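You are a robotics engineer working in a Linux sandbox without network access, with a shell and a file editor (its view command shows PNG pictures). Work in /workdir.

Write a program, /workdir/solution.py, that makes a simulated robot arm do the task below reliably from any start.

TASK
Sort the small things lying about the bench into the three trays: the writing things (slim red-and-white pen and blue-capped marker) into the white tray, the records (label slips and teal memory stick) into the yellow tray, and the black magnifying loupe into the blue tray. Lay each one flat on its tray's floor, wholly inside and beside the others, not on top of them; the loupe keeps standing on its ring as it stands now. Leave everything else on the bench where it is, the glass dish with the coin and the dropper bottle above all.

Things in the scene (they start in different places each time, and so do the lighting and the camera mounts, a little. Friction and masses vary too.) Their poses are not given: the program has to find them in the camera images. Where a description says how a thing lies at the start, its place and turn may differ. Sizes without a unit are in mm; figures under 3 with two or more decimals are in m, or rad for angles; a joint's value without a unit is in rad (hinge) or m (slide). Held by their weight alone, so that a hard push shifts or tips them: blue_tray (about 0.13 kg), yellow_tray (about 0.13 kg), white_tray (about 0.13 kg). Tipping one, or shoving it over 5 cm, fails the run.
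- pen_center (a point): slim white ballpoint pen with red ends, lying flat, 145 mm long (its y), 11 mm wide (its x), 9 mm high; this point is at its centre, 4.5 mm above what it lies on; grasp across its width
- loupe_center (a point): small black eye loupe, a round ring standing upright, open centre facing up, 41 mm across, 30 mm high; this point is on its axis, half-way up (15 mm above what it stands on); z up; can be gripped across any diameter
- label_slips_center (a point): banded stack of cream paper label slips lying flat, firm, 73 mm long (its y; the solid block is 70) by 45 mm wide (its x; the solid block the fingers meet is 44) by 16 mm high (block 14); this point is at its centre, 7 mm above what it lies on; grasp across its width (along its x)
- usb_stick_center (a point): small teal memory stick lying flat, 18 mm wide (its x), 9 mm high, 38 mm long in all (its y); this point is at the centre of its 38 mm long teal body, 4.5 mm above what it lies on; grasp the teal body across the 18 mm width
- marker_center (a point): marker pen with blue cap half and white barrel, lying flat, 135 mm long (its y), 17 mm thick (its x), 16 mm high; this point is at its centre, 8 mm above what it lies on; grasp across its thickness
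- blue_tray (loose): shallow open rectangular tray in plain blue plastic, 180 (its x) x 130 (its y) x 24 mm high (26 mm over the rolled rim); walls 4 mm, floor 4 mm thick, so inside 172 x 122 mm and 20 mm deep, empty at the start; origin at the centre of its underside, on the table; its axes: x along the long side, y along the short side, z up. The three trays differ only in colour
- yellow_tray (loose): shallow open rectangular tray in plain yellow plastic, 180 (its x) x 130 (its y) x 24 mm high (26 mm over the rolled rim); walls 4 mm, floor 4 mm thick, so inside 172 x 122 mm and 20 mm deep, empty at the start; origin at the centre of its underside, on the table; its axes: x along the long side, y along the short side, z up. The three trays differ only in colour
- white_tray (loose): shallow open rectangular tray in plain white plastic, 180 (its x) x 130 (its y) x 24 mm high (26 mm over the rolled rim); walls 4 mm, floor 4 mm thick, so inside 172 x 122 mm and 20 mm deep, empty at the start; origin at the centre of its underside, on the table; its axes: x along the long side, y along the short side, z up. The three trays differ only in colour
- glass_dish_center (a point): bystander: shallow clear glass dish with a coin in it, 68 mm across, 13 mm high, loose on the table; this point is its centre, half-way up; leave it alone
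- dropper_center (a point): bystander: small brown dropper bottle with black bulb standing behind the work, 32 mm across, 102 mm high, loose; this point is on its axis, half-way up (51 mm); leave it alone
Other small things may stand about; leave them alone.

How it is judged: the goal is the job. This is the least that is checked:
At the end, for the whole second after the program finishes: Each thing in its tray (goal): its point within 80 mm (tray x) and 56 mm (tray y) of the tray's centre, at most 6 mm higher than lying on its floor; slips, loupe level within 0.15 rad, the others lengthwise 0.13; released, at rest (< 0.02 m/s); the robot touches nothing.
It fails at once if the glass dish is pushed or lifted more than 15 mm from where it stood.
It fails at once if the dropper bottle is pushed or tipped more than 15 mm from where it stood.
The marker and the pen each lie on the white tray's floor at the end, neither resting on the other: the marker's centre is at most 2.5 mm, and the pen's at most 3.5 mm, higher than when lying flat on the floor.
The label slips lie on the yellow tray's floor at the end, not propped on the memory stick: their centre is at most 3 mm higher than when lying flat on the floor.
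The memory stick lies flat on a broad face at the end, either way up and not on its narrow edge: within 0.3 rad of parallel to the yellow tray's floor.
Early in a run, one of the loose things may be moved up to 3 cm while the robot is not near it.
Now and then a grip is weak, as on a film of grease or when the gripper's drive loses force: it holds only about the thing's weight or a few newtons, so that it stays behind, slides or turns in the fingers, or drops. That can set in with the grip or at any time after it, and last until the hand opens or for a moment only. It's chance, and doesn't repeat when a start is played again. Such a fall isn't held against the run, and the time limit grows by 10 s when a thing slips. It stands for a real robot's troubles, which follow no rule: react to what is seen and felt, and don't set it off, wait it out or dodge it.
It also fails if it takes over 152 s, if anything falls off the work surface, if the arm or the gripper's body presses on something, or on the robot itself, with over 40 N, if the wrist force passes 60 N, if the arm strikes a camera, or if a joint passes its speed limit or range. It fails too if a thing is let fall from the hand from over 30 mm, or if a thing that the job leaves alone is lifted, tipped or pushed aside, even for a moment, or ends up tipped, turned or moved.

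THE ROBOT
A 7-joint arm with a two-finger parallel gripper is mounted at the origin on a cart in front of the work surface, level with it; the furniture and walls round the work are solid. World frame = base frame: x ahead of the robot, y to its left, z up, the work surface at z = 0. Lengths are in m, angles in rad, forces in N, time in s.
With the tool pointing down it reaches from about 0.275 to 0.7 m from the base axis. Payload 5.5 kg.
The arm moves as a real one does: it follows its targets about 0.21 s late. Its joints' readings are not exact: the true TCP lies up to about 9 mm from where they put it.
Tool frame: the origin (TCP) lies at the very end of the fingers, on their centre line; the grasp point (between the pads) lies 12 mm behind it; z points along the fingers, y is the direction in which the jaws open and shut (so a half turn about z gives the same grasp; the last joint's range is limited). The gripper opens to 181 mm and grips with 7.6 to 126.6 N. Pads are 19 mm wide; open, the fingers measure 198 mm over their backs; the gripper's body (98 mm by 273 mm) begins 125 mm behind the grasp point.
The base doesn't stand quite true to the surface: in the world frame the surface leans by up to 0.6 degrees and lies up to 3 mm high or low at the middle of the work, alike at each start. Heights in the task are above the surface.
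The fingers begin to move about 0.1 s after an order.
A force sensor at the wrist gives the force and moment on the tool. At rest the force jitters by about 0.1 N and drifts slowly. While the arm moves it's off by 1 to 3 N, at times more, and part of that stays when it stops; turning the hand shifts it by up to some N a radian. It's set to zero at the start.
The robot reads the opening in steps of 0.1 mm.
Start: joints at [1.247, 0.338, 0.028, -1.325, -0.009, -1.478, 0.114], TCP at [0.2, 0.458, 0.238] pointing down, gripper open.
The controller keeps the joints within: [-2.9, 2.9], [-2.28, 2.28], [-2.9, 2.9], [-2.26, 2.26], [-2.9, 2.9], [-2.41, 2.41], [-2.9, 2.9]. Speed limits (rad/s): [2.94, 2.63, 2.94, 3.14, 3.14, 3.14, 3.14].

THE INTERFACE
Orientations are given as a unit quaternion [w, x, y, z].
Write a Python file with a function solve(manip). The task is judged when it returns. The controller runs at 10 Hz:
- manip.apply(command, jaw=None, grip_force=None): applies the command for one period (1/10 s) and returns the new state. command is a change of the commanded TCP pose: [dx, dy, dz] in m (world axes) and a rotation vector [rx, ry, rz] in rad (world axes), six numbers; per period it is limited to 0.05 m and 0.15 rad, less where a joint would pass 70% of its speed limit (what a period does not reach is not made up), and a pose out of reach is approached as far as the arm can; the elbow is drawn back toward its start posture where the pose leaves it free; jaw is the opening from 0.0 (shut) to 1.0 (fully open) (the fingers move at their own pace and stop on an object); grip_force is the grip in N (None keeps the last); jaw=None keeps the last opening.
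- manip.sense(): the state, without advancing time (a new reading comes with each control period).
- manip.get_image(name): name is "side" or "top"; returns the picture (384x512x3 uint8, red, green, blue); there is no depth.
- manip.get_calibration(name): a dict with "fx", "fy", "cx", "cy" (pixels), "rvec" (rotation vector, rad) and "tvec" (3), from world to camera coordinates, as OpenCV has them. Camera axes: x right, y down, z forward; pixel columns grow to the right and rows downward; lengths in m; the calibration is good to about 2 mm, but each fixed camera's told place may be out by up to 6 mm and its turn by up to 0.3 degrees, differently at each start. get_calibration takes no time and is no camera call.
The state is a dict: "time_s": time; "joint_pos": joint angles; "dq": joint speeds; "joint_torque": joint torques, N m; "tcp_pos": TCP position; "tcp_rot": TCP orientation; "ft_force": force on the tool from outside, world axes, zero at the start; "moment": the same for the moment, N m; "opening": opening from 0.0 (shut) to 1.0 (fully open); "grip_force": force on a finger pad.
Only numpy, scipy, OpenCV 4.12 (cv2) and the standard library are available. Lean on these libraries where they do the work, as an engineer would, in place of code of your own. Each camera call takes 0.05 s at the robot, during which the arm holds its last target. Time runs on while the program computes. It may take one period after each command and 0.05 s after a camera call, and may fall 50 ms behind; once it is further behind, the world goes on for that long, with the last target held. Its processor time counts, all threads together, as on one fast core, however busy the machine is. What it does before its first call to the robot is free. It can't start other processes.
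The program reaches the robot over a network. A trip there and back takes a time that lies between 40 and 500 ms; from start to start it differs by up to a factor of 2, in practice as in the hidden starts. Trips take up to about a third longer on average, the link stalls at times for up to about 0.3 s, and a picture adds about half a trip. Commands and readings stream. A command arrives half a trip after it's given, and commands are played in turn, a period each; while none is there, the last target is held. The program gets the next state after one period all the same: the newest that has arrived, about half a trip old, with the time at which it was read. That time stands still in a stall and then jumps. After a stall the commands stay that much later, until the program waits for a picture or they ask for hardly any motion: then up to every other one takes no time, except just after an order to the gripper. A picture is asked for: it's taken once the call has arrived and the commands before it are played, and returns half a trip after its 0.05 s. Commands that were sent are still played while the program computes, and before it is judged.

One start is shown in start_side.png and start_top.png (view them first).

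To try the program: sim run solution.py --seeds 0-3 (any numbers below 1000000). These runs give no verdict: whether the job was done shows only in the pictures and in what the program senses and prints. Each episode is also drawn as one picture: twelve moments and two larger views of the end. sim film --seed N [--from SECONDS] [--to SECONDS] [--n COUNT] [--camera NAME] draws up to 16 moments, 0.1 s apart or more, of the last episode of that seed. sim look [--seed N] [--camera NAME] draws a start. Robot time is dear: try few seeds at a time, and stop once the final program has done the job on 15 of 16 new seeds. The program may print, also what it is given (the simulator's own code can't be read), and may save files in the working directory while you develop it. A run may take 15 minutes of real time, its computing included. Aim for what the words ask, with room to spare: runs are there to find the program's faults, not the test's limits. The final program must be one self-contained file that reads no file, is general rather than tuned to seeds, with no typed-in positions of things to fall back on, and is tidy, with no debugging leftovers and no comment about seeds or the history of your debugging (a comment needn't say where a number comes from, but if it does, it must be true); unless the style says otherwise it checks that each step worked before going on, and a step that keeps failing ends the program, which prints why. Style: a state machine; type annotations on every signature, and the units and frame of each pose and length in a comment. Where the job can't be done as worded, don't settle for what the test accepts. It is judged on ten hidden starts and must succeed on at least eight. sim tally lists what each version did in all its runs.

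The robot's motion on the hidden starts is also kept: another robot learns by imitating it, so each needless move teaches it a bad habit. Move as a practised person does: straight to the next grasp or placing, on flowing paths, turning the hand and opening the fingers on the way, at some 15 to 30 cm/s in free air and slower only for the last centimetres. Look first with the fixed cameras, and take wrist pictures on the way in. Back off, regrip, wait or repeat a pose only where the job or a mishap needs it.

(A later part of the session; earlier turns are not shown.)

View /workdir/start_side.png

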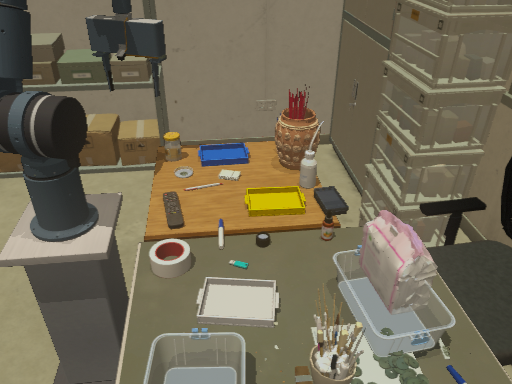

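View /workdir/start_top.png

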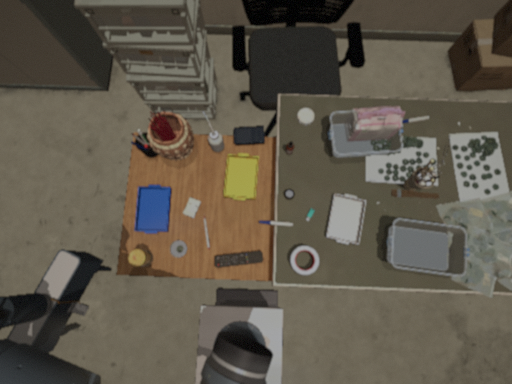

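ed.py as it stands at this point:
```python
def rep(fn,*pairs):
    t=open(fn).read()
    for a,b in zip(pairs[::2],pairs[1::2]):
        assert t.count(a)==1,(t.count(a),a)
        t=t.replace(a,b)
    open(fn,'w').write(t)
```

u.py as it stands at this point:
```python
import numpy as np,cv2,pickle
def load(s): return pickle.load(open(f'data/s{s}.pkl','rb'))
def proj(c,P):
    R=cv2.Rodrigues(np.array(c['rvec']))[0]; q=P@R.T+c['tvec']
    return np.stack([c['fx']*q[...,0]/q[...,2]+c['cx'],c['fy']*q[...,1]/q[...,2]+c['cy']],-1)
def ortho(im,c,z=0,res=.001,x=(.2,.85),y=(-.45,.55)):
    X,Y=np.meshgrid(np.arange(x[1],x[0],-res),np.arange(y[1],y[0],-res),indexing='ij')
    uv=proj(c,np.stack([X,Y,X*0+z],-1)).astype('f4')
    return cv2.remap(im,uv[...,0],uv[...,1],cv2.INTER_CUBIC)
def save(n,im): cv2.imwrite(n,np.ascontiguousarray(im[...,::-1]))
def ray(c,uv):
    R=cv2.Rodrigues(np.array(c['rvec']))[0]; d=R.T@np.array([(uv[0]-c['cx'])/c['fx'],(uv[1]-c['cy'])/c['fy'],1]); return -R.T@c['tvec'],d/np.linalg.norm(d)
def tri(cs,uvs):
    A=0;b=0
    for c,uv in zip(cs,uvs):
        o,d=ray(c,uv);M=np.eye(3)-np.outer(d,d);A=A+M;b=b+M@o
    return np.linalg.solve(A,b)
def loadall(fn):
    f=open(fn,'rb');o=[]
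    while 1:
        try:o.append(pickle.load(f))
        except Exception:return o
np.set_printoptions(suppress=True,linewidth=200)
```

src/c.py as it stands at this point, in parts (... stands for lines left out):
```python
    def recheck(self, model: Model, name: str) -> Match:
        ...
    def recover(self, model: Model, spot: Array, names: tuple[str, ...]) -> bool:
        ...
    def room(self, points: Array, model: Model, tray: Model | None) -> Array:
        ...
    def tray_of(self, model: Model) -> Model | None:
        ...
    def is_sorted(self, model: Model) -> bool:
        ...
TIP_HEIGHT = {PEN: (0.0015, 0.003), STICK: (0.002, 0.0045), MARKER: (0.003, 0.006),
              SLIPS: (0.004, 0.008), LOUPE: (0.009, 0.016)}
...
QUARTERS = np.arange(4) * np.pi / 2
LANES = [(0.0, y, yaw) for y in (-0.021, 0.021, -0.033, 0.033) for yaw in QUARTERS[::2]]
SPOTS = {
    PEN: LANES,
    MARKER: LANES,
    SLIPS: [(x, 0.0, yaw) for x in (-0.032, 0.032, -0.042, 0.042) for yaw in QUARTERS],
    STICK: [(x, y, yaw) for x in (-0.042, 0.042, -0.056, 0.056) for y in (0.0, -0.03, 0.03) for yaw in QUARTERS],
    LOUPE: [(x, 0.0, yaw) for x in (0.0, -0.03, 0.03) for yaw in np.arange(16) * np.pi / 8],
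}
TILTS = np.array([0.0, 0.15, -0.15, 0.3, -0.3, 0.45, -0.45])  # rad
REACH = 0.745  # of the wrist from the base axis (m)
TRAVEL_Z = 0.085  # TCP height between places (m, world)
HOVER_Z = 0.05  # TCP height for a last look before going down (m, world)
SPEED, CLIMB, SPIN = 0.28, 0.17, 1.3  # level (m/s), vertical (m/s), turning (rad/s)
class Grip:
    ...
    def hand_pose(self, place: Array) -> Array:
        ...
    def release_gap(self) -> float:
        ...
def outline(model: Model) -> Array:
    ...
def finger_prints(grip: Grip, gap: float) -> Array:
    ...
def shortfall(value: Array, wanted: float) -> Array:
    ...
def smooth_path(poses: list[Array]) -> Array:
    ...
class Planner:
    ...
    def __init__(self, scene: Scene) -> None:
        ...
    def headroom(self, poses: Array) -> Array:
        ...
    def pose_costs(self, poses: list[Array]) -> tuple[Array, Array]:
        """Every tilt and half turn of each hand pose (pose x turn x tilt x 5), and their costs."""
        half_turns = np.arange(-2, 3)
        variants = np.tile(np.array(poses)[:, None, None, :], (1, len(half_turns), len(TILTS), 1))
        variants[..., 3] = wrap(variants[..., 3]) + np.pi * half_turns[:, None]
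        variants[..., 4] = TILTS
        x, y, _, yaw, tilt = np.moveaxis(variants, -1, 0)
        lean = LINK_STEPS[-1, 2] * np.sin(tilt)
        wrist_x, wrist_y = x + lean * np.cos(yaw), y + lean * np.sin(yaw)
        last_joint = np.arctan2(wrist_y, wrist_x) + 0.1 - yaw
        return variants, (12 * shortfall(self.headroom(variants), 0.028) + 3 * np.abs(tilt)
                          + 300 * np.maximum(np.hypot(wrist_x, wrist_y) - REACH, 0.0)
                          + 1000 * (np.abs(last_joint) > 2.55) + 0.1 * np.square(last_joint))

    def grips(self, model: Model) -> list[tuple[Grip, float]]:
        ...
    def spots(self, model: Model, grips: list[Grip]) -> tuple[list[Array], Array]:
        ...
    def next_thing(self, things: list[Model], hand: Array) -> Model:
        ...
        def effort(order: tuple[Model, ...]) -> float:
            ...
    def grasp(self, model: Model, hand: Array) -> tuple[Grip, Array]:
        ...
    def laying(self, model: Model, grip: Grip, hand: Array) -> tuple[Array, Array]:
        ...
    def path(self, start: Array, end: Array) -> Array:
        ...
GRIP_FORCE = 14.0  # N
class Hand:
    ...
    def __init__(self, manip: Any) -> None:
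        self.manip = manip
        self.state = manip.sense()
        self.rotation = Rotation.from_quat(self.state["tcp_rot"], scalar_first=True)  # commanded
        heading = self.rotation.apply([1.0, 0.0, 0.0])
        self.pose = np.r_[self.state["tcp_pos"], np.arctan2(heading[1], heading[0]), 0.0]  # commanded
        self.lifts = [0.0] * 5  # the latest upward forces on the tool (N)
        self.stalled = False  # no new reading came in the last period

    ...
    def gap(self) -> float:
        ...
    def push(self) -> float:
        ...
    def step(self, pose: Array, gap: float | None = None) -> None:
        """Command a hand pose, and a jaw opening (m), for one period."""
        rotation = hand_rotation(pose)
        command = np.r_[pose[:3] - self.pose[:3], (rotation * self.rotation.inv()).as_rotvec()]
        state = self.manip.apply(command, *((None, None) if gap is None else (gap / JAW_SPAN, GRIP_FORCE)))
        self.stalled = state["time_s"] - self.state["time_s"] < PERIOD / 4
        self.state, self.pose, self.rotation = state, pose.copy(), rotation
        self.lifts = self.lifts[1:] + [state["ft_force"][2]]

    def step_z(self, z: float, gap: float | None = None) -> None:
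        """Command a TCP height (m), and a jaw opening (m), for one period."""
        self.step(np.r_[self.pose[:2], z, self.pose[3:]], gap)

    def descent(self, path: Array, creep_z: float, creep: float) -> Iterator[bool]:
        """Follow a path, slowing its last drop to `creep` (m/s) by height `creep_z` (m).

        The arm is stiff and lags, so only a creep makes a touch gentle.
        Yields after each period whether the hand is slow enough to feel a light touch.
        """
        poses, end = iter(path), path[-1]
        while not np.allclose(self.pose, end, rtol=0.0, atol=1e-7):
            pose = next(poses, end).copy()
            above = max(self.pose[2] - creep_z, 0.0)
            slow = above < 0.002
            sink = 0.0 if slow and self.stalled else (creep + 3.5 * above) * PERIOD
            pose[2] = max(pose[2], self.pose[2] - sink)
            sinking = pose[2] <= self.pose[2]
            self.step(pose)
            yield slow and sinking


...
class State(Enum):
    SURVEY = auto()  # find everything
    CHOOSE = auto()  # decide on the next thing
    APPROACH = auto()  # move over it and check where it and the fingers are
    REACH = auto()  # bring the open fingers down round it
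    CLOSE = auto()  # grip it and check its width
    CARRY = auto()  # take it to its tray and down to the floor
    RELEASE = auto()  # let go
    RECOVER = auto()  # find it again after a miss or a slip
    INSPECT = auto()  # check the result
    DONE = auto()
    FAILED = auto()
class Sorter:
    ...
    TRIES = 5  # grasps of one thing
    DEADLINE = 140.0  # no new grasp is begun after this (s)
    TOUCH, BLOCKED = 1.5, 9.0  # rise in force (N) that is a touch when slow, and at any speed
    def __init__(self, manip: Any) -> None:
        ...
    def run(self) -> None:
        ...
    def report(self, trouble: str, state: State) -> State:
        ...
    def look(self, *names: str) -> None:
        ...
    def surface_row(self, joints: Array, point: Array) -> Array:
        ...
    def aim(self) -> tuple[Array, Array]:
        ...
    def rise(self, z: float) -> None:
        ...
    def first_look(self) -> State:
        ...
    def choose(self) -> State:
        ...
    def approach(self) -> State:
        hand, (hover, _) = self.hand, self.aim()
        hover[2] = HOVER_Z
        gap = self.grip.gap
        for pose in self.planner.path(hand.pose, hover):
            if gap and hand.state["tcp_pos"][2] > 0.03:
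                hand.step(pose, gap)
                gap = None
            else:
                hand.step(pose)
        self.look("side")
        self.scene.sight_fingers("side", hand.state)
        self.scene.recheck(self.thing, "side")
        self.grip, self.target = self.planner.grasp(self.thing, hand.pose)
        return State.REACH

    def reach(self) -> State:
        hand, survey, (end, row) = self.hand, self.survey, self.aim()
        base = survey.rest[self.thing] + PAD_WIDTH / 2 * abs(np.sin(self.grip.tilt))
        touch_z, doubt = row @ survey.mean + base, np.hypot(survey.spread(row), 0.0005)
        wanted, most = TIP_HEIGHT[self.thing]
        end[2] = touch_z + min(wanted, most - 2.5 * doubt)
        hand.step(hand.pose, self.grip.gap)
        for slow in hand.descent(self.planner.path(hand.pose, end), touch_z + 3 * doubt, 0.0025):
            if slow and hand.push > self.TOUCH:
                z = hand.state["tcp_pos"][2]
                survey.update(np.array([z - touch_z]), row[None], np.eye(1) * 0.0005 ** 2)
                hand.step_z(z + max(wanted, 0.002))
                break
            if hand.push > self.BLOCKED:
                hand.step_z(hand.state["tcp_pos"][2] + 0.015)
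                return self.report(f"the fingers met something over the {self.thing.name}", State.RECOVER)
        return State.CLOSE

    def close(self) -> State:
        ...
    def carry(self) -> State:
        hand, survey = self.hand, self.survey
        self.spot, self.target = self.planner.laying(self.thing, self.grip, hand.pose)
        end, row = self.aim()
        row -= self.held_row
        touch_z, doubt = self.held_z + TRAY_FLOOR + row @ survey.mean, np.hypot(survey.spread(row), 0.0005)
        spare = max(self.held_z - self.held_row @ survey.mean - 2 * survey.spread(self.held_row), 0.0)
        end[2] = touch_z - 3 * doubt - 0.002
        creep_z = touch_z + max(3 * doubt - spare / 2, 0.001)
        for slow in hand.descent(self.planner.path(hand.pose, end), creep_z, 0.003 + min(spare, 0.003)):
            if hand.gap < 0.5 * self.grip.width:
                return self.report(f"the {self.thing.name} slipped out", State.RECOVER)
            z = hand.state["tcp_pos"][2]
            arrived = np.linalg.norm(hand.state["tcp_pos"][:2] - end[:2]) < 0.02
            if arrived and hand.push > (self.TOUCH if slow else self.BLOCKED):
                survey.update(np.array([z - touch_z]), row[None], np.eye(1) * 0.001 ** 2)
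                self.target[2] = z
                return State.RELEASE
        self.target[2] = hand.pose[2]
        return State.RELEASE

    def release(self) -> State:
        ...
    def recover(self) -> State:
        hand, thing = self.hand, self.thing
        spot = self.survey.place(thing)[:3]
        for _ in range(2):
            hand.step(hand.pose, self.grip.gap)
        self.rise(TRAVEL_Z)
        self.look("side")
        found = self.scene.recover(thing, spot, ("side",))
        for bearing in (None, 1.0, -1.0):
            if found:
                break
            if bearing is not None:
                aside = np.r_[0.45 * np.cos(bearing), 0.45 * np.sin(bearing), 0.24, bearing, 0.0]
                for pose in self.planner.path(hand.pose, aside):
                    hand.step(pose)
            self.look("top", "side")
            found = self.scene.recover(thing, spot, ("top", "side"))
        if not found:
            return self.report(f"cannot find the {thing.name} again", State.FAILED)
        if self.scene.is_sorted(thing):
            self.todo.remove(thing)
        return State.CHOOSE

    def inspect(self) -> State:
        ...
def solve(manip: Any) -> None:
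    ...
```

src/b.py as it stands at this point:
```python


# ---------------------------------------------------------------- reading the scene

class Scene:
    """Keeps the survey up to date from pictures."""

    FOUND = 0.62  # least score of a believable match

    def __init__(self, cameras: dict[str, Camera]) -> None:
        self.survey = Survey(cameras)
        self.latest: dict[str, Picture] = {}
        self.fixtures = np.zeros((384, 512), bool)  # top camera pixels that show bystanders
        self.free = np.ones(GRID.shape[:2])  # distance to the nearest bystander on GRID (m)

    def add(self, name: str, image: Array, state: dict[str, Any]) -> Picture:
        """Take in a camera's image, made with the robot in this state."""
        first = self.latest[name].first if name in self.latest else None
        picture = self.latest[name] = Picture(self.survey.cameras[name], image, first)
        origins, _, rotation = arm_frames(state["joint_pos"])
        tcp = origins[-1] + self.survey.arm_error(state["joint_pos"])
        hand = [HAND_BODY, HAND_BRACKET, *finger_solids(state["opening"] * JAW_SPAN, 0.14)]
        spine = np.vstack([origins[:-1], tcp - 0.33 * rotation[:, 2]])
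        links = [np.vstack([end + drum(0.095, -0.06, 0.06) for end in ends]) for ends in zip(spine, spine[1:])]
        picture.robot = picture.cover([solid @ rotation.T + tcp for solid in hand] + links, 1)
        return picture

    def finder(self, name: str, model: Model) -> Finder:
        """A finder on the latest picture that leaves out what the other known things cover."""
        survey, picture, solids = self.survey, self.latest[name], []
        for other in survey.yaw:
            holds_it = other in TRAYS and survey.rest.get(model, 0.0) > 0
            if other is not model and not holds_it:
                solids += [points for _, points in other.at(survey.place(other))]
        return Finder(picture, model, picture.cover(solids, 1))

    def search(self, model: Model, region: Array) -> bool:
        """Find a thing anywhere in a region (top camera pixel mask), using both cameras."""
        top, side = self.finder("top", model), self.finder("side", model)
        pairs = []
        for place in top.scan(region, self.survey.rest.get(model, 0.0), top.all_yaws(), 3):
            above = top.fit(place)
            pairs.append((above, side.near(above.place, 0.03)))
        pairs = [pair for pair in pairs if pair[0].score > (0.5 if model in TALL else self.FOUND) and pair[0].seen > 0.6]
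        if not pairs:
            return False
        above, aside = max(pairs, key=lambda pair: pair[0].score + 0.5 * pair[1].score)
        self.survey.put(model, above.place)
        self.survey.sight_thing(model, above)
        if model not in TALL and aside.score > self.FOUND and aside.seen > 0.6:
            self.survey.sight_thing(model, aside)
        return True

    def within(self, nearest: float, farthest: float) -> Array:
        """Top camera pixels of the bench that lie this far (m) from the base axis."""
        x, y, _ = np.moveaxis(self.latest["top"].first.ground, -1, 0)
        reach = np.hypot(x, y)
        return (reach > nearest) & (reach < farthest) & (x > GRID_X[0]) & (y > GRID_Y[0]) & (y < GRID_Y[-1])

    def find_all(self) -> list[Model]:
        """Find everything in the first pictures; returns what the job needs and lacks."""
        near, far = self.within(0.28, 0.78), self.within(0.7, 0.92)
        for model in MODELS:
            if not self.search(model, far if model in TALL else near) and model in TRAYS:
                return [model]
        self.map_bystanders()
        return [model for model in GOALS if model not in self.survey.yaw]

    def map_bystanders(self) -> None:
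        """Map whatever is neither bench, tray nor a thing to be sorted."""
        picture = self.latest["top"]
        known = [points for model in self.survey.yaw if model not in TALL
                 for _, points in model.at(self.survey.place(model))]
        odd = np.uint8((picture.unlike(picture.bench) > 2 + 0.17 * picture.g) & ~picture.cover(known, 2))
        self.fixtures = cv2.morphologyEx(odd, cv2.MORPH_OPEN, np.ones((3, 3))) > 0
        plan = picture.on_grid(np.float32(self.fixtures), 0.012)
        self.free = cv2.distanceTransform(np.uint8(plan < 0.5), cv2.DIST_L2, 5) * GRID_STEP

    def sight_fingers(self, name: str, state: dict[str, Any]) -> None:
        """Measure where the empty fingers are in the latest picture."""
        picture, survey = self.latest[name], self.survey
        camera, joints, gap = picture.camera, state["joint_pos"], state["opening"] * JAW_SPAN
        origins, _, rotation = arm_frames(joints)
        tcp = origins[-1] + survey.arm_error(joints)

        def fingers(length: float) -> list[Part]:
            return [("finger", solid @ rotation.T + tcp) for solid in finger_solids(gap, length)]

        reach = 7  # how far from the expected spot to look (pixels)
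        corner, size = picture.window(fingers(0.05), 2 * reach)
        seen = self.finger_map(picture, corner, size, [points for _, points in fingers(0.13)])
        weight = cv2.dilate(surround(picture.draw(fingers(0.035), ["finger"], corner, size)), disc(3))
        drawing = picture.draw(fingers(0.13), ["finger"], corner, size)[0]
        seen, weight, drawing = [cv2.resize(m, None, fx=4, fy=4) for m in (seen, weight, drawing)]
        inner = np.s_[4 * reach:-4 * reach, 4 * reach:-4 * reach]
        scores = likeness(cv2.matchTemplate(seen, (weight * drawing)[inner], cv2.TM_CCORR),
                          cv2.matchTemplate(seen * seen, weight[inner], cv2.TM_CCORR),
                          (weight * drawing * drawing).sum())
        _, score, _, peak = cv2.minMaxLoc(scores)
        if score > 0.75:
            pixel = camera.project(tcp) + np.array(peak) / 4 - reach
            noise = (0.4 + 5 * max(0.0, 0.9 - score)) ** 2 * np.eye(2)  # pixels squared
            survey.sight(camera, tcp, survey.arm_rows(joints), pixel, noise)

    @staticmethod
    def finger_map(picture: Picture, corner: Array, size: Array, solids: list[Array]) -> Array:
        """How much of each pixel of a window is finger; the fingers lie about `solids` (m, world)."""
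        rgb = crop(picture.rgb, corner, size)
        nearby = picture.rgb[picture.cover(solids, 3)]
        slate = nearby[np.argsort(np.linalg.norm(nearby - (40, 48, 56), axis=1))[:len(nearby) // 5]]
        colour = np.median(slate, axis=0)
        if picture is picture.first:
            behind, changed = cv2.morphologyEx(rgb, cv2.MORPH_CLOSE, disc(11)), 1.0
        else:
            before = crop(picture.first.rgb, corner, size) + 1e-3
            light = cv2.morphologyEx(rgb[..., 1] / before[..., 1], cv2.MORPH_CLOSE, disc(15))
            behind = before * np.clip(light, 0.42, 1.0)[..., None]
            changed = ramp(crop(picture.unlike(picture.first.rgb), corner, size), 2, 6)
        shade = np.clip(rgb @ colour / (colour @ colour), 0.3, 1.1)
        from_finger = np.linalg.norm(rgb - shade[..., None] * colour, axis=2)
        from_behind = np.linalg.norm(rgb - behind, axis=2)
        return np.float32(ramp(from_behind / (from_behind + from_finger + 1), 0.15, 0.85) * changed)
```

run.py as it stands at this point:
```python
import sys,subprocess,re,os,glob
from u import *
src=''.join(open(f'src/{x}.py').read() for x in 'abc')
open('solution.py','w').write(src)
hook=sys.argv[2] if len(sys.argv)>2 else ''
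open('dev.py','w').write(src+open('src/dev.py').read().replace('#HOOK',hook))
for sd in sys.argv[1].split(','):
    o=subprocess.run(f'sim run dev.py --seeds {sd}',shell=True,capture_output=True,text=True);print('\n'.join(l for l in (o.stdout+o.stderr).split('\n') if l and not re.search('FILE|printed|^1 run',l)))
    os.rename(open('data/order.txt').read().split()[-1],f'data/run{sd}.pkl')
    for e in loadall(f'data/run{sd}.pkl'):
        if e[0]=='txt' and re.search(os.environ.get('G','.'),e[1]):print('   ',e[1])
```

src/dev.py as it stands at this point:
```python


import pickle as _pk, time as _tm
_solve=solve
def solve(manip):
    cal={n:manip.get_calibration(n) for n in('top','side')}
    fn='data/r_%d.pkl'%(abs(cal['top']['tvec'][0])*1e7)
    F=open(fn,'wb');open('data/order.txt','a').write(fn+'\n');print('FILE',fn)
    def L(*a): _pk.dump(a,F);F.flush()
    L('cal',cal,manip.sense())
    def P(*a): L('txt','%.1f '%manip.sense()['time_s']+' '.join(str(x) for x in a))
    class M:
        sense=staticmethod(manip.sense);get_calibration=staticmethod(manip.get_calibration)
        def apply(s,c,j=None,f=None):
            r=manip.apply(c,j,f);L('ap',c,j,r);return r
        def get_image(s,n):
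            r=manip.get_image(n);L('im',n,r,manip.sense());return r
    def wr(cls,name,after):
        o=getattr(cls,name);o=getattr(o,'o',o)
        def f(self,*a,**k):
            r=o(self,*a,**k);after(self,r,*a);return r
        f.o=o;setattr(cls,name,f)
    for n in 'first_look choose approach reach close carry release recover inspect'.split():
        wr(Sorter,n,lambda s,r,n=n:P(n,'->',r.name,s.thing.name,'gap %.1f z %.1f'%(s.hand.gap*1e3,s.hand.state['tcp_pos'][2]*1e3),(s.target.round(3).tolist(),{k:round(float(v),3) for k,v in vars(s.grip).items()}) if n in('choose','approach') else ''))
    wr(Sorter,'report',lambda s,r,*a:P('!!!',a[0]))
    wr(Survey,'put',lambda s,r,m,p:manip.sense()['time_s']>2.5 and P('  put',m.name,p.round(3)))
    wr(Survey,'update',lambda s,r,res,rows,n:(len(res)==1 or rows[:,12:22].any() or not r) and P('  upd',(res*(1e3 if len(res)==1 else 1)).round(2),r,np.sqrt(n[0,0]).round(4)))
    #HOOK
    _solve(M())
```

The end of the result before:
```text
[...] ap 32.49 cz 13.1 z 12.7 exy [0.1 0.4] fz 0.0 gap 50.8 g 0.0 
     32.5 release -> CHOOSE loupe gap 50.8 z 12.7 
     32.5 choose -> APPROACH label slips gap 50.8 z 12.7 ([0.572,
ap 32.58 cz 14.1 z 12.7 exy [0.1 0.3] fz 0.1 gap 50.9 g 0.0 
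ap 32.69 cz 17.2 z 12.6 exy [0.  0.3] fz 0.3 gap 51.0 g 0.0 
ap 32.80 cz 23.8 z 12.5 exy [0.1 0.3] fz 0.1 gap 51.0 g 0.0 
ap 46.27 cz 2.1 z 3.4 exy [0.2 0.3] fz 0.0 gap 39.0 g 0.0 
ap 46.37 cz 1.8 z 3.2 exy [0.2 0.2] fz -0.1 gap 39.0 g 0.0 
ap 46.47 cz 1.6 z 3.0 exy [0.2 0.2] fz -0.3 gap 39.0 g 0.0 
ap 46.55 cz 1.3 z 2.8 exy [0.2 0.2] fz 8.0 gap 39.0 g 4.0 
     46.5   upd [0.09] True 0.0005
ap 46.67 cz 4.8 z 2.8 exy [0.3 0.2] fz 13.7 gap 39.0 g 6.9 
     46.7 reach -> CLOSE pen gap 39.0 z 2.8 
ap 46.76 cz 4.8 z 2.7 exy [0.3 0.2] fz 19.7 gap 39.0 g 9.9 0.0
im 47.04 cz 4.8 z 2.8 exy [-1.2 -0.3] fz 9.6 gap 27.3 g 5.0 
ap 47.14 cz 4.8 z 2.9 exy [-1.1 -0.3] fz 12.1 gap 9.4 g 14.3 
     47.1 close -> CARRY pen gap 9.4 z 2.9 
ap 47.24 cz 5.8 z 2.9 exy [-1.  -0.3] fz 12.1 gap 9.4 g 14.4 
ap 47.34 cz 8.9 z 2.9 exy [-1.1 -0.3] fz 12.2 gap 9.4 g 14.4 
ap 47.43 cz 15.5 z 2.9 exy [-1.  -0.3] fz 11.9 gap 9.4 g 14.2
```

```bash
cd /workdir; python3 - <<'E'
from ed import rep
rep('src/c.py','> 2.55) + 0.1 * np.square(last_joint))','> 2.6) + 0.2 * np.square(last_joint))',
'''                hand.step_z(z + max(wanted, 0.002))
''','''                hand.step_z(z + wanted + 0.007)  # one long step frees the joints from their friction
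                hand.step_z(z + wanted + 0.0005)
''','''        hand.step(hand.pose, self.grip.gap)
        for slow in hand.descent(self.planner.path(hand.pose, end), touch_z + 3 * doubt, 0.0025):''',
'''        path = self.planner.path(hand.pose, end)[2:]  # the hand is still under way
        for slow in hand.descent(path, touch_z + 3 * doubt + 0.001, 0.0025, self.grip.gap):''',
'creep: float) -> Iterator','creep: float, gap: float | None = None) -> Iterator','            self.step(pose)\n            yield','            self.step(pose, gap)\n            yield',
'''        state = self.manip.apply(command, *((None, None) if gap is None else (gap / JAW_SPAN, GRIP_FORCE)))
''','''        if gap is None or gap == self.ordered_gap:
            state = self.manip.apply(command)
        else:
            state = self.manip.apply(command, gap / JAW_SPAN, GRIP_FORCE)
            self.ordered_gap = gap
''','''        self.lifts = [0.0] * 5 ''','''        self.ordered_gap = JAW_SPAN  # m
        self.lifts = [0.0] * 5 ''',
'''        gap = self.grip.gap
        for pose in self.planner.path(hand.pose, hover):
            if gap and hand.state["tcp_pos"][2] > 0.03:
                hand.step(pose, gap)
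                gap = None
            else:
                hand.step(pose)
''','''        for pose in self.planner.path(hand.pose, hover):
            hand.step(pose, self.grip.gap if hand.state["tcp_pos"][2] > 0.03 else None)
''','end[2] = touch_z - 3 * doubt - 0.002','end[2] = touch_z - 3 * doubt - 0.004')
rep('src/b.py',"key=lambda pair: pair[0].score + 0.5 * pair[1].score)","key=lambda pair: pair[0].score + (model not in TALL) * 0.5 * pair[1].score)")
E
python3 tv.py | grep -o '\[\[.*'
G='upd|!!!|close|put' python3 run.py 1,2,3,12 "TIP_HEIGHT.update({k:(v[0],-.004) for k,v in TIP_HEIGHT.items()});Survey.spread=lambda s,r:1.5*float(np.sqrt(r@s.covariance@r))"
```

```text
[[0.794, 0.31], [0.8, 0.137], [0.758, -0.212]]
[[0.793, 0.312], [0.799, 0.135], [0.78, -0.193]]
[[0.797, 0.316], [0.804, 0.144], [0.79, -0.197]]
[[0.793, 0.308], [0.801, 0.133], [0.754, -0.17]]
[[0.787, 0.305], [0.794, 0.132], [0.804, -0.173]]
[[0.788, 0.306], [0.795, 0.132], [0.735, -0.213]]
[[0.796, 0.314], [0.801, 0.138], [0.754, -0.223]]
[[0.79, 0.314], [0.796, 0.138], [0.77, -0.18]]
[[0.793, 0.308], [0.797, 0.132], [0.719, -0.179]]
[[0.794, 0.311], [0.802, 0.137], [0.759, -0.204]]
[[0.792, 0.314], [0.797, 0.137], [0.767, -0.176]]
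[[0.787, 0.312], [0.661, -0.504], [0.774, -0.185]]
[[0.791, 0.313], [0.797, 0.139], [0.783, -0.205]]
[[0.795, 0.314], [0.801, 0.138], [0.799, -0.185]]
[[0.787, 0.316], [0.795, 0.14], [0.751, -0.189]]
[[0.796, 0.319], [0.801, 0.143], [0.768, -0.204]]
seed 1: ran (59.46 s, 0.87 s of it while the program computed)
  peaks (forces smoothed over 0.04 s; joint_speed as a share of its limit): {'wrist_N': 27.4, 'joint_speed': 0.29}
    All five things are in their trays.
seed 1 drawn, picture: /workdir/pics/film_21_1.png
    1.2   upd [-2.25  1.75] True 0.4159
    1.2   upd [0.   0.25] True 0.4
    4.0   upd [-0.75 -1.  ] True 0.4
    7.5   upd [4.31] True 0.0005
    8.2 close -> CARRY pen gap 8.6 z 6.2 
    11.7   upd [0.65] True 0.001
    11.8   put pen [0.571 0.37  0.004 3.156]
    14.2   upd [ 1.   -2.25] False 0.4
    17.2   upd [1.12] True 0.0005
    17.9 close -> CARRY label slips gap 69.9 z 3.1 
    24.8   upd [-0.44] True 0.001
    24.9   put label slips [ 0.625 -0.327  0.005  1.543]
    27.5   upd [ 2.  -0.5] True 0.4
    30.6   upd [0.58] True 0.0005
    31.3 close -> CARRY memory stick gap 17.9 z 3.9 
    34.8   upd [-0.59] True 0.001
    34.9   put memory stick [ 0.549 -0.323  0.006  1.543]
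    37.5   upd [ 0.75 -1.  ] True 0.4
    40.9   upd [0.02] True 0.0005
    41.7 close -> CARRY loupe gap 40.0 z 12.2 
    44.8   upd [-0.63] True 0.001
    44.9   put loupe [ 0.638 -0.013  0.005  0.179]
    47.5   upd [ 0.75 -0.75] True 0.4
    50.5   upd [-0.1] True 0.0005
    51.2 close -> CARRY marker gap 15.3 z 5.3 
    56.0   upd [-0.4] True 0.001
    56.1   put marker [0.567 0.414 0.004 3.156]
seed 2: ran (56.93 s, 0.85 s of it while the program computed)
  peaks (forces smoothed over 0.04 s; joint_speed as a share of its limit): {'wrist_N': 29.63, 'joint_speed': 0.43}
    All five things are in their trays.
seed 2 drawn, picture: /workdir/pics/film_22_2.png
    1.0   upd [-2.75  1.  ] True 0.4959
    1.0   upd [0.5  0.75] True 0.4
    3.8   upd [ 0.5 -1. ] True 0.4
    8.2   upd [2.44] True 0.0005
    8.9 close -> CARRY marker gap 15.4 z 7.0 
    14.0   upd [0.61] True 0.001
    14.1   put marker [ 0.493 -0.411  0.006  2.994]
    16.8   upd [ 2.5  -2.25] True 0.4
    20.3   upd [0.48] True 0.0005
    21.0 close -> CARRY memory stick gap 17.8 z 6.9 
    24.2   upd [1.72] True 0.001
    24.2   put memory stick [ 0.603 -0.01   0.006  2.963]
    27.0   upd [ 0.25 -0.5 ] True 0.4
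    27.0   put pen [ 4.500e-01 -1.890e-01  1.000e-03  1.898e+00]
    29.4   upd [0.39] True 0.0005
    30.1 close -> CARRY pen gap 8.8 z 5.9 
    33.8   upd [-0.4] True 0.001
    33.9   put pen [ 0.482 -0.454  0.006  2.994]
    36.9   upd [0. 0.] True 0.4
    40.0   upd [0.32] True 0.0005
    40.7 close -> CARRY label slips gap 45.0 z 5.3 
    44.1   upd [-0.95] True 0.001
    44.2   put label slips [0.53  0.003 0.006 2.963]
    46.7   upd [0. 0.] True 0.4
    49.9   upd [-0.02] True 0.0005
    50.4   put blue tray [6.060e-01 3.600e-01 1.000e-03 2.983e+00]
    50.5 close -> CARRY loupe gap 39.8 z 11.9 
    53.6   upd [-0.41] True 0.001
    53.7   put loupe [6.060e-01 3.600e-01 5.000e-03 6.518e+00]
seed 3: ran (58.23 s, 0.82 s of it while the program computed)
  peaks (forces smoothed over 0.04 s; joint_speed as a share of its limit): {'wrist_N': 35.43, 'joint_speed': 0.43}
    All five things are in their trays.
seed 3 drawn, picture: /workdir/pics/film_23_3.png
    0.9   upd [-0.75  1.5 ] True 0.4333
    0.9   upd [0.5  1.25] True 0.5084
    4.2   upd [ 1.25 -1.  ] True 0.4
    9.4   upd [0.6] True 0.0005
    10.0 close -> CARRY marker gap 15.4 z 6.1 
    14.2   upd [2.24] True 0.001
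    14.3   put marker [0.554 0.31  0.004 0.002]
    14.6   put pen [4.760e-01 2.300e-02 1.000e-03 2.042e+00]
    17.1   upd [ 0.25 -1.25] True 0.5648
    20.1   upd [1.01] True 0.0005
    20.7 close -> CARRY memory stick gap 17.8 z 4.5 
    25.3   upd [2.05] True 0.001
    25.4   put memory stick [ 4.870e-01 -3.890e-01  6.000e-03  6.148e+00]
    27.8   upd [ 1.25 -0.25] True 0.4
    31.1   upd [-0.28] True 0.0005
    31.7 close -> CARRY label slips gap 44.9 z 5.6 
    35.4   upd [-1.13] True 0.001
    35.5   put label slips [ 5.590e-01 -3.990e-01  6.000e-03  6.148e+00]
    35.8   put pen [4.790e-01 1.600e-02 1.000e-03 2.068e+00]
    38.0   upd [0.25 0.  ] True 0.4
    41.4   upd [-0.27] True 0.0005
    42.0 close -> CARRY loupe gap 39.2 z 11.6 
    45.5   upd [-1.13] True 0.001
    45.6   put loupe [0.667 0.005 0.005 0.033]
    48.1   upd [ 0.75 -0.25] True 0.4
    50.7   upd [-0.05] True 0.0005
    51.3 close -> CARRY pen gap 9.4 z 4.2 
    55.0   upd [0.36] True 0.001
    55.1   put pen [0.552 0.351 0.004 3.144]
seed 12: ran (57.36 s, 0.82 s of it while the program computed)
  peaks (forces smoothed over 0.04 s; joint_speed as a share of its limit): {'wrist_N': 29.15, 'joint_speed': 0.52}
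    All five things are in their trays.
seed 12 drawn, picture: /workdir/pics/film_24_12.png
    1.1   upd [-3.    2.25] True 0.4
    1.1   upd [-0.25  1.  ] True 0.4712
    4.0   upd [ 0.75 -1.  ] True 0.4
    8.3   upd [2.47] True 0.0005
    9.0 close -> CARRY marker gap 15.4 z 6.8 
    11.8   upd [0.52] True 0.001
    11.9   put marker [0.57  0.229 0.006 0.012]
    12.1   put loupe [ 0.444 -0.154  0.002  0.   ]
    14.8   upd [ 0.   -0.25] True 0.4
    18.4   upd [1.08] True 0.0005
    19.0 close -> CARRY memory stick gap 17.8 z 7.2 
    22.5   upd [-0.37] True 0.001
    22.6   put memory stick [ 6.090e-01 -3.500e-02  6.000e-03  6.137e+00]
    25.3   upd [ 0.   -2.75] False 0.4
    28.8   upd [0.26] True 0.0005
    29.6 close -> CARRY loupe gap 39.9 z 13.0 
    33.1   upd [-0.84] True 0.001
    33.2   put loupe [ 4.390e-01 -4.570e-01  6.000e-03  6.155e+00]
    36.1   upd [-0.25 -1.25] True 0.4
    39.5   upd [0.94] True 0.0005
    40.3 close -> CARRY label slips gap 44.9 z 6.7 
    43.5   upd [-0.35] True 0.001
    43.6   put label slips [ 6.820e-01 -4.800e-02  6.000e-03  6.137e+00]
    46.6   upd [ 0.5  -0.25] True 0.4
    49.4   upd [0.21] True 0.0005
    50.3 close -> CARRY pen gap 8.8 z 6.5 
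    54.0   upd [-0.34] True 0.001
    54.1   put pen [0.568 0.27  0.005 3.153]
```

```bash
cd /workdir; cat > rp.py <<'E'
# offline replay of the estimator on logged runs
from u import *
import re
exec(''.join(open(f'src/{x}.py').read() for x in 'abc'))
NAME={m.name:m for m in MODELS}
def events(sd):
    L=loadall(f'data/run{sd}.pkl');ims=[];aps=[]
    sc=Scene({n:Camera(n,L[0][1][n]) for n in('top','side')});touch=None;put=None
    for e in L[1:]:
        if e[0]=='im':ims.append(e)
        if e[0]=='ap':last=e[3]
        if e[0]=='txt':
            if re.search(r'upd \[\S+\]',e[1]):touch=last
            m=re.search(r'put ([a-z ]+) \[(.*)\]',e[1])
            if m and put is None:put=np.array(m[2].split(),float)
            m=re.match(r'\S+ (\w+) -> (\w+) ([a-z ]+) gap',e[1])
            if m:
                for i in ims:sc.add(i[1],i[2],i[3])
                yield sc,m[1],NAME[m[3]],ims,touch,put,(last if m[1]=='close' else None)
                ims=[];touch=None;put=None
def over(im,cam,solids,ctr,h=20,k=5,col=(0,255,0),off=0,base=None):
    c=np.round(cam.project(ctr)).astype(int)-h
    o=cv2.resize(crop(im,c,np.array([2*h,2*h])),None,fx=k,fy=k,interpolation=0) if base is None else base
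    for p in solids:cv2.polylines(o,[cv2.convexHull(np.int32(((cam.project(p)+off-c+.5)*k-.5)*16))],True,col,1,cv2.LINE_AA,4)
    return o
E
cat > t1.py <<'E'
from rp import *
import sys
S=[];os_=Survey.sight
def si(s,cam,pt,rows,px,n):S.append((pt,px-cam.project(pt),px));return os_(s,cam,pt,rows,px,n)
Survey.sight=si
rows=[]
for sd in sys.argv[1:]:
    row=[];r2=[]
    for sc,st,m,ims,touch,put,_ in events(sd):
        if st=='first_look':sc.find_all();print(sd,{m.name:sc.survey.place(m).round(3).tolist() for m in (*TRAYS,*GOALS)})
        if st in('first_look','approach'):
            for _,n,im,s in ims:
                S.clear();sc.sight_fingers(n,s);cam=sc.survey.cameras[n];R=arm_frames(s['joint_pos'])[2]
                pt,_,px=S[0] if S else (s['tcp_pos'],0,0)
                row.append(over(im,cam,[q@R.T+pt for q in finger_solids(s['opening']*.181,.06)],pt+[0,0,.01],*((36,3) if st=='first_look' else (18,6)),off=px-cam.project(pt)))
        if st=='inspect':
            for t in TRAYS:
              for _,n,im,s in ims:r2.append(over(im,sc.survey.cameras[n],[],sc.survey.place(t)[:3],42,3))
    rows+= [np.hstack(row[:7]),np.hstack(r2)]
save('m.png',np.vstack(rows))
E
python3 t1.py 1 2 3 12
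```

View /workdir/m.png

```text
1 {'blue tray': [0.641, -0.007, -0.001, 0.179], 'yellow tray': [0.593, -0.319, 0.0, -0.028], 'white tray': [0.57, 0.4, -0.001, 0.015], 'memory stick': [0.635, -0.163, -0.0, 2.88], 'marker': [0.477, -0.111, -0.0, 1.779], 'loupe': [0.555, -0.159, -0.0, 0.0], 'label slips': [0.611, 0.261, -0.001, 1.607], 'pen': [0.528, 0.121, -0.001, 2.602]}
2 {'blue tray': [0.6, 0.337, 0.001, 2.977], 'yellow tray': [0.568, 0.004, 0.001, 2.963], 'white tray': [0.492, -0.427, 0.001, 2.994], 'memory stick': [0.487, -0.279, 0.001, 1.875], 'marker': [0.513, 0.157, 0.001, 2.434], 'loupe': [0.639, 0.141, 0.001, 0.0], 'label slips': [0.567, -0.217, 0.001, 2.251], 'pen': [0.459, -0.193, 0.001, 1.905]}
3 {'blue tray': [0.67, 0.006, 0.0, 0.033], 'yellow tray': [0.53, -0.394, 0.003, 3.006], 'white tray': [0.555, 0.332, -0.002, 0.002], 'memory stick': [0.545, 0.189, -0.001, 0.886], 'marker': [0.423, -0.075, 0.001, 0.623], 'loupe': [0.588, -0.283, 0.002, 0.0], 'label slips': [0.525, -0.206, 0.002, -0.118], 'pen': [0.498, 0.022, 0.0, 2.053]}
12 {'blue tray': [0.439, -0.452, 0.001, 3.013], 'yellow tray': [0.651, -0.035, 0.0, 2.995], 'white tray': [0.568, 0.257, -0.0, 0.012], 'memory stick': [0.693, 0.157, -0.0, 1.151], 'marker': [0.485, 0.12, 0.0, 0.536], 'loupe': [0.422, -0.156, 0.001, 0.0], 'label slips': [0.646, -0.248, 0.001, 0.782], 'pen': [0.485, -0.116, 0.0, 1.544]}
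```

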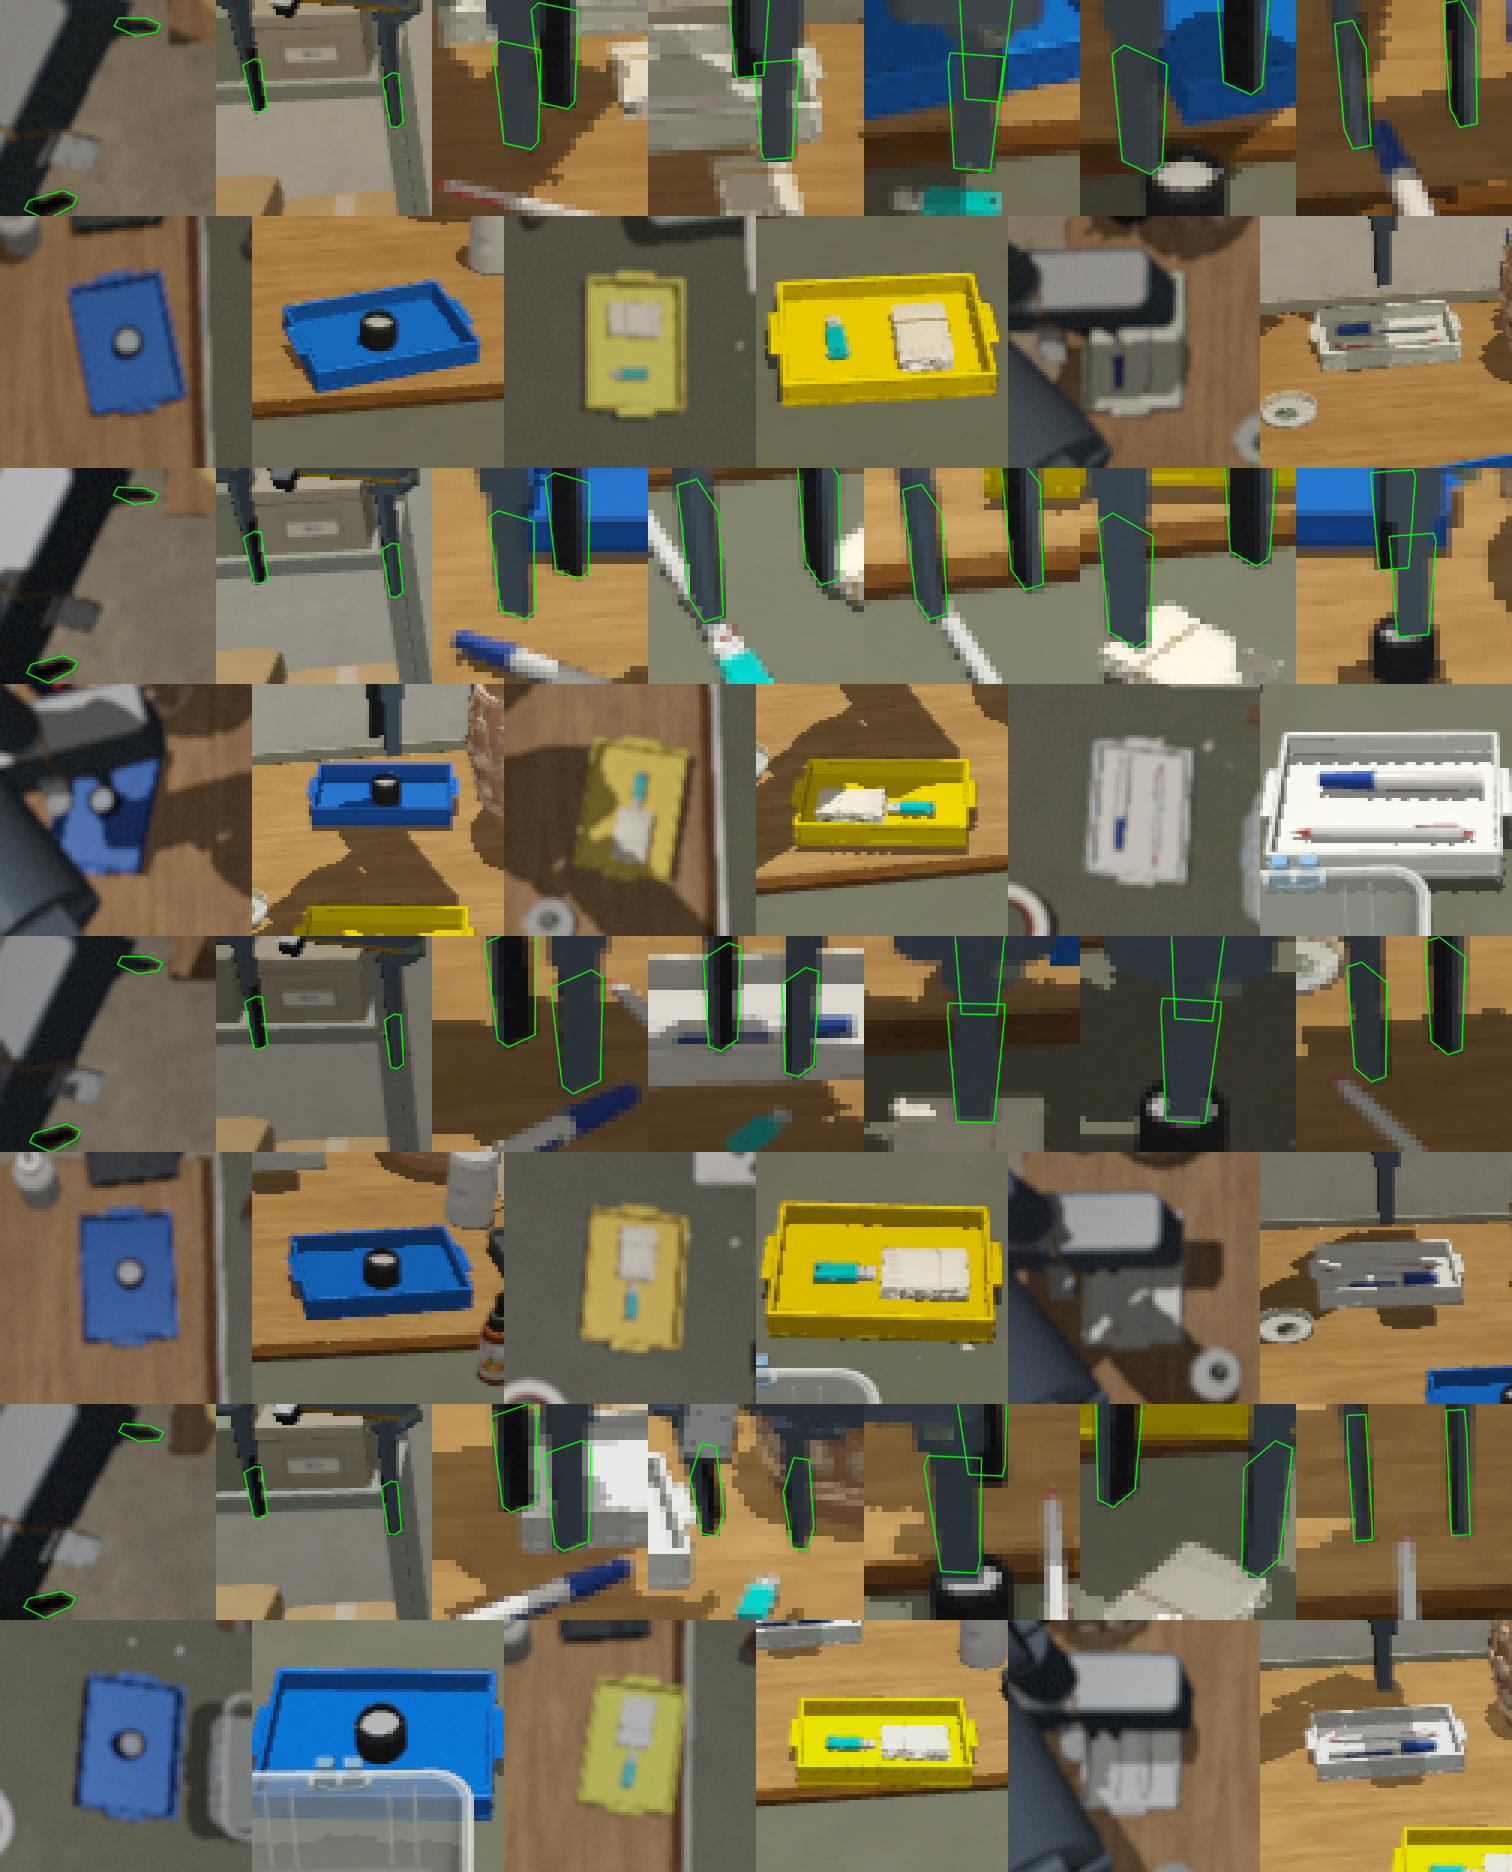

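```bash
cd /workdir; cat > t2.py <<'E'
from rp import *
import sys
cur=[];tag=[None]
ou=Survey.update
def up(s,res,rows,n):
    cur.append((tag[0],res+rows@s.mean,rows.copy(),n.copy()));return ou(s,res,rows,n)
Survey.update=up
D={}
for sd in sys.argv[1:]:
    cur=[];prev=None
    for sc,st,m,ims,touch,put,last in events(sd):
        sv=sc.survey
        if st=='first_look':tag[0]=('thing',);sc.find_all();P0={m:sv.place(m) for m in sv.yaw};done=set()
        if st in('first_look','approach'):
            for _,n,im,s in ims:
                v=sv.cameras[n].gradient(s['tcp_pos'])@arm_jacobian(s['joint_pos'])[:3]@s['dq']
                tag[0]=(st,n,v);sc.sight_fingers(n,s)
        if st=='reach':done.add(m)
        if st in('approach','close','release') and ims and ims[0][3]['time_s']<21:
            print(sd,ims[0][3]['time_s'],st,[f'{k.name[:4]} {f.score:.2f}' for k in (*TRAYS,*GOALS) if k not in done for f in [sc.finder('side',k).fit(sv.place(k),False)]])
        if st=='reach' and touch:
            row=sv.bench_row(touch['tcp_pos'])-sv.arm_rows(touch['joint_pos'])[2];tag[0]=('touch',)
            sv.update(np.array([touch['tcp_pos'][2]-.0095*abs(arm_frames(touch['joint_pos'])[2][2,0])-row@sv.mean]),row[None],np.eye(1)*.0005**2)
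    D[int(sd)]=cur
for s in range(16):
    if s in D:continue
    cur=[];d=load(s);sc=Scene({n:Camera(n,d[n+'_cal']) for n in('top','side')})
    for n in('top','side'): sc.add(n,d[n][0],d['s'])
    tag[0]=('thing',);sc.find_all()
    for n in('top','side'):tag[0]=('first_look',n,np.zeros(2));sc.sight_fingers(n,d['s'])
    D[s]=cur
pickle.dump(D,open('data/lin.pkl','wb'))
E
cat > t3.py <<'E'
from u import *
from scipy.linalg import block_diag
from scipy.optimize import minimize
D=pickle.load(open('data/lin.pkl','rb'))
def build(h,sh):
    out=[]
    for s,cur in D.items():
        y=np.hstack([c[1] for c in cur]);H=np.vstack([c[2] for c in cur]);N=[];B=[]
        for t,r,_,n in cur:
            b=np.zeros((len(r),5))
            if t[0] in('first_look','approach'):
                k=0 if t[1]=='top' else 2;b[:,k:k+2]=np.eye(2);b[:,4]=-t[2];n=n*np.diag(h[4:6]**2)
            else:n=n*h[6 if t[0]=='thing' else 7]**2
            N.append(n);B.append(b)
        sp=np.r_[([.0035*h[0]]*3+[.003*h[1]]*3)*2,[.003*h[2]]*7,[.001*h[3]]*3,0,0,0,[1.]*22]
        out.append((y,np.hstack([H[:,:25],np.vstack(B)])*sh,(H*sp**2)@H.T+block_diag(*N),[c[0][0] for c in cur for _ in c[1]]))
    return out
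def nll(lh,sh,ret=False):
    A=np.eye(30);b=0;c=0;o=build(np.exp(lh),sh)
    for y,X,C,_ in o:
        L=np.linalg.cholesky(C);w=np.linalg.solve(L,np.c_[y,X]);A+=w[:,1:].T@w[:,1:];b=b+w[:,1:].T@w[:,0];c+=w[:,0]@w[:,0]+2*np.log(np.diag(L)).sum()
    x=np.linalg.solve(A,b)
    if ret:return x,np.sqrt(np.diag(np.linalg.inv(A))),o
    return c-b@x+np.linalg.slogdet(A)[1]+lh@lh
for nm,a,c in(('bench only',0,0),('+arm',.003,0),('+cam',0,.003)):
    sh=np.r_[[c]*12,[a]*7,0,0,0,.003,.007,.007,3,3,1,1,.1]
    r=minimize(nll,np.zeros(8),args=(sh,),method='Powell',options=dict(xtol=.03,ftol=1e-4));x,sd,o=nll(r.x,sh,True)
    print(nm,round(r.fun,1),np.exp(r.x).round(2));print((x*sh*np.r_[[1e3]*25,[1]*5]).round(2));print((sd*sh*np.r_[[1e3]*25,[1]*5]).round(2)[22:])
    for y,X,C,t in o:
        L=np.linalg.cholesky(C);w=np.linalg.solve(L,y-X@x);i=np.array(t)=='touch'
        if i.any():print('   ',(w*np.diag(L)*1e3)[i].round(1),(np.diag(L)*1e3)[i].round(1))
E
export OMP_NUM_THREADS=1; python3 t2.py 0 1 2 3 12; python3 t3.py
```

```text
0 3.8333 approach ['blue 0.97', 'yell 0.97', 'whit 0.97', 'memo 0.83', 'mark 0.89', 'loup 0.92', 'labe 0.90', 'pen 0.89']
0 6.4333 close ['blue 0.97', 'yell 0.97', 'whit 0.96', 'memo 0.83', 'loup 0.92', 'labe 0.90', 'pen 0.88']
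0 11.3667 release ['blue 0.97', 'yell 0.97', 'whit 0.91', 'memo 0.83', 'loup 0.91', 'labe 0.90', 'pen 0.88']
0 15.775 approach ['blue 0.97', 'yell 0.97', 'whit 0.87', 'memo 0.83', 'loup 0.91', 'labe 0.90', 'pen 0.88']
0 17.925 close ['blue 0.97', 'yell 0.97', 'whit 0.87', 'loup 0.92', 'labe 0.90', 'pen 0.88']
1 4.0417 approach ['blue 0.97', 'yell 0.97', 'whit 0.95', 'memo 0.93', 'mark 0.86', 'loup 0.91', 'labe 0.95', 'pen 0.83']
1 8.125 close ['blue 0.96', 'yell 0.97', 'whit 0.95', 'memo 0.93', 'mark 0.85', 'loup 0.91', 'labe 0.95']
1 12.0833 release ['blue 0.96', 'yell 0.97', 'whit 0.94', 'memo 0.93', 'mark 0.86', 'loup 0.91', 'labe 0.96']
1 14.15 approach ['blue 0.96', 'yell 0.97', 'whit 0.89', 'memo 0.93', 'mark 0.86', 'loup 0.91', 'labe 0.95']
1 17.7667 close ['blue 0.96', 'yell 0.97', 'whit 0.94', 'memo 0.93', 'mark 0.86', 'loup 0.91']
2 3.8083 approach ['blue 0.83', 'yell 0.97', 'whit 0.86', 'memo 0.93', 'mark 0.85', 'loup 0.87', 'labe 0.93', 'pen 0.93']
2 8.8417 close ['blue 0.83', 'yell 0.97', 'whit 0.86', 'memo 0.93', 'loup 0.86', 'labe 0.93', 'pen 0.93']
2 14.4 release ['blue 0.00', 'yell 0.54', 'whit 0.75', 'memo 0.00', 'loup 0.00', 'labe 0.93', 'pen 0.00']
2 16.7917 approach ['blue 0.60', 'yell 0.95', 'whit 0.40', 'memo 0.93', 'loup 0.00', 'labe 0.92', 'pen 0.87']
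2 20.8833 close ['blue 0.85', 'yell 0.00', 'whit 0.44', 'loup 0.00', 'labe 0.92', 'pen 0.00']
3 4.15 approach ['blue 0.96', 'yell 0.97', 'whit 0.93', 'memo 0.00', 'mark 0.81', 'loup 0.93', 'labe 0.86', 'pen 0.79']
3 9.9583 close ['blue 0.96', 'yell 0.97', 'whit 0.86', 'memo 0.00', 'loup 0.93', 'labe 0.87', 'pen 0.86']
3 14.6167 release ['blue 0.96', 'yell 0.97', 'whit 0.74', 'memo 0.83', 'loup 0.93', 'labe 0.92', 'pen 0.00']
3 17.0833 approach ['blue 0.96', 'yell 0.97', 'whit 0.93', 'memo 0.85', 'loup 0.93', 'labe 0.92', 'pen 0.00']
3 20.6417 close ['blue 0.96', 'yell 0.97', 'whit 0.91', 'loup 0.93', 'labe 0.92', 'pen 0.00']
12 4.025 approach ['blue 0.81', 'yell 0.97', 'whit 0.83', 'memo 0.83', 'mark 0.83', 'loup 0.36', 'labe 0.92', 'pen 0.89']
12 8.85 close ['blue 0.81', 'yell 0.97', 'whit 0.85', 'memo 0.83', 'loup 0.36', 'labe 0.92', 'pen 0.89']
12 12.1167 release ['blue 0.81', 'yell 0.97', 'whit 0.87', 'memo 0.83', 'loup 0.36', 'labe 0.92', 'pen 0.89']
12 14.85 approach ['blue 0.81', 'yell 0.97', 'whit 0.87', 'memo 0.82', 'loup 0.36', 'labe 0.92', 'pen 0.89']
12 18.9167 close ['blue 0.81', 'yell 0.97', 'whit 0.88', 'loup 0.36', 'labe 0.92', 'pen 0.89']
bench only 3740.9 [0.93 0.83 1.16 0.39 0.71 1.21 0.9  0.24]
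[ 0.    0.    0.    0.    0.    0.    0.    0.    0.    0.    0.    0.    0.    0.    0.    0.    0.    0.    0.    0.    0.    0.    1.45  3.8  -1.8  -1.44  1.18 -0.82 -0.64  0.15]
[0.47 0.99 0.16 0.38 0.35 0.29 0.21 0.02]
    [ 1.8  0.1  0.1 -0.1  0. ] [1.4 0.3 0.1 0.1 0.1]
    [ 2.5  0.4 -0.  -0.   0. ] [1.5 0.3 0.2 0.1 0.2]
    [ 0.6 -0.1  0.2  0.1  0.2] [1.5 0.2 0.2 0.2 0.2]
    [ 0.5  0.4  0.1 -0.2 -0.2] [1.4 0.3 0.2 0.2 0.1]
    [ 0.9 -0.4  0.2  0.3  0.1] [1.5 0.7 0.2 0.2 0.1]
+arm 3687.2 [0.92 0.75 0.11 0.19 0.69 1.16 0.9  0.25]
[ 0.    0.    0.    0.    0.    0.    0.    0.    0.    0.    0.    0.    6.11  3.45  3.78  0.5   3.94  1.04  0.    0.    0.    0.    0.56  2.14 -1.71 -1.05  0.02  0.04 -0.62  0.13]
[0.49 1.11 0.16 0.4  0.38 0.32 0.19 0.02]
    [-0.1 -0.   0.1 -0.1  0.1] [0.3 0.2 0.1 0.1 0.1]
    [-0.1  0.3  0.1 -0.  -0. ] [0.3 0.2 0.2 0.1 0.1]
    [-0.1 -0.2  0.2  0.   0.2] [0.3 0.2 0.1 0.1 0.1]
    [-0.3  0.3  0.1 -0.1 -0.2] [0.3 0.2 0.2 0.1 0.1]
    [-0.   0.1  0.1 -0.   0.2] [0.3 0.2 0.2 0.2 0.1]
+cam 3734.1 [0.86 0.79 0.96 0.35 0.69 1.19 0.9  0.23]
[-0.75 -1.4  -2.31  0.83 -0.9  -3.71 -5.72 -2.43 -2.74  1.02 -1.6  -5.45  0.    0.    0.    0.    0.    0.    0.    0.    0.    0.    1.34  3.53 -1.75 -0.85  0.53 -0.23 -0.39  0.15]
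[0.5  1.06 0.16 0.91 0.77 0.66 0.38 0.02]
    [ 1.6  0.2  0.1 -0.1  0. ] [1.2 0.3 0.1 0.1 0.1]
    [ 2.2  0.4  0.  -0.   0. ] [1.3 0.2 0.2 0.1 0.1]
    [ 0.6 -0.1  0.2  0.1  0.2] [1.3 0.2 0.1 0.2 0.2]
    [ 0.5  0.4  0.1 -0.2 -0.1] [1.2 0.3 0.2 0.2 0.1]
    [ 0.9 -0.7  0.2  0.3  0.1] [1.3 0.6 0.2 0.2 0.1]
```

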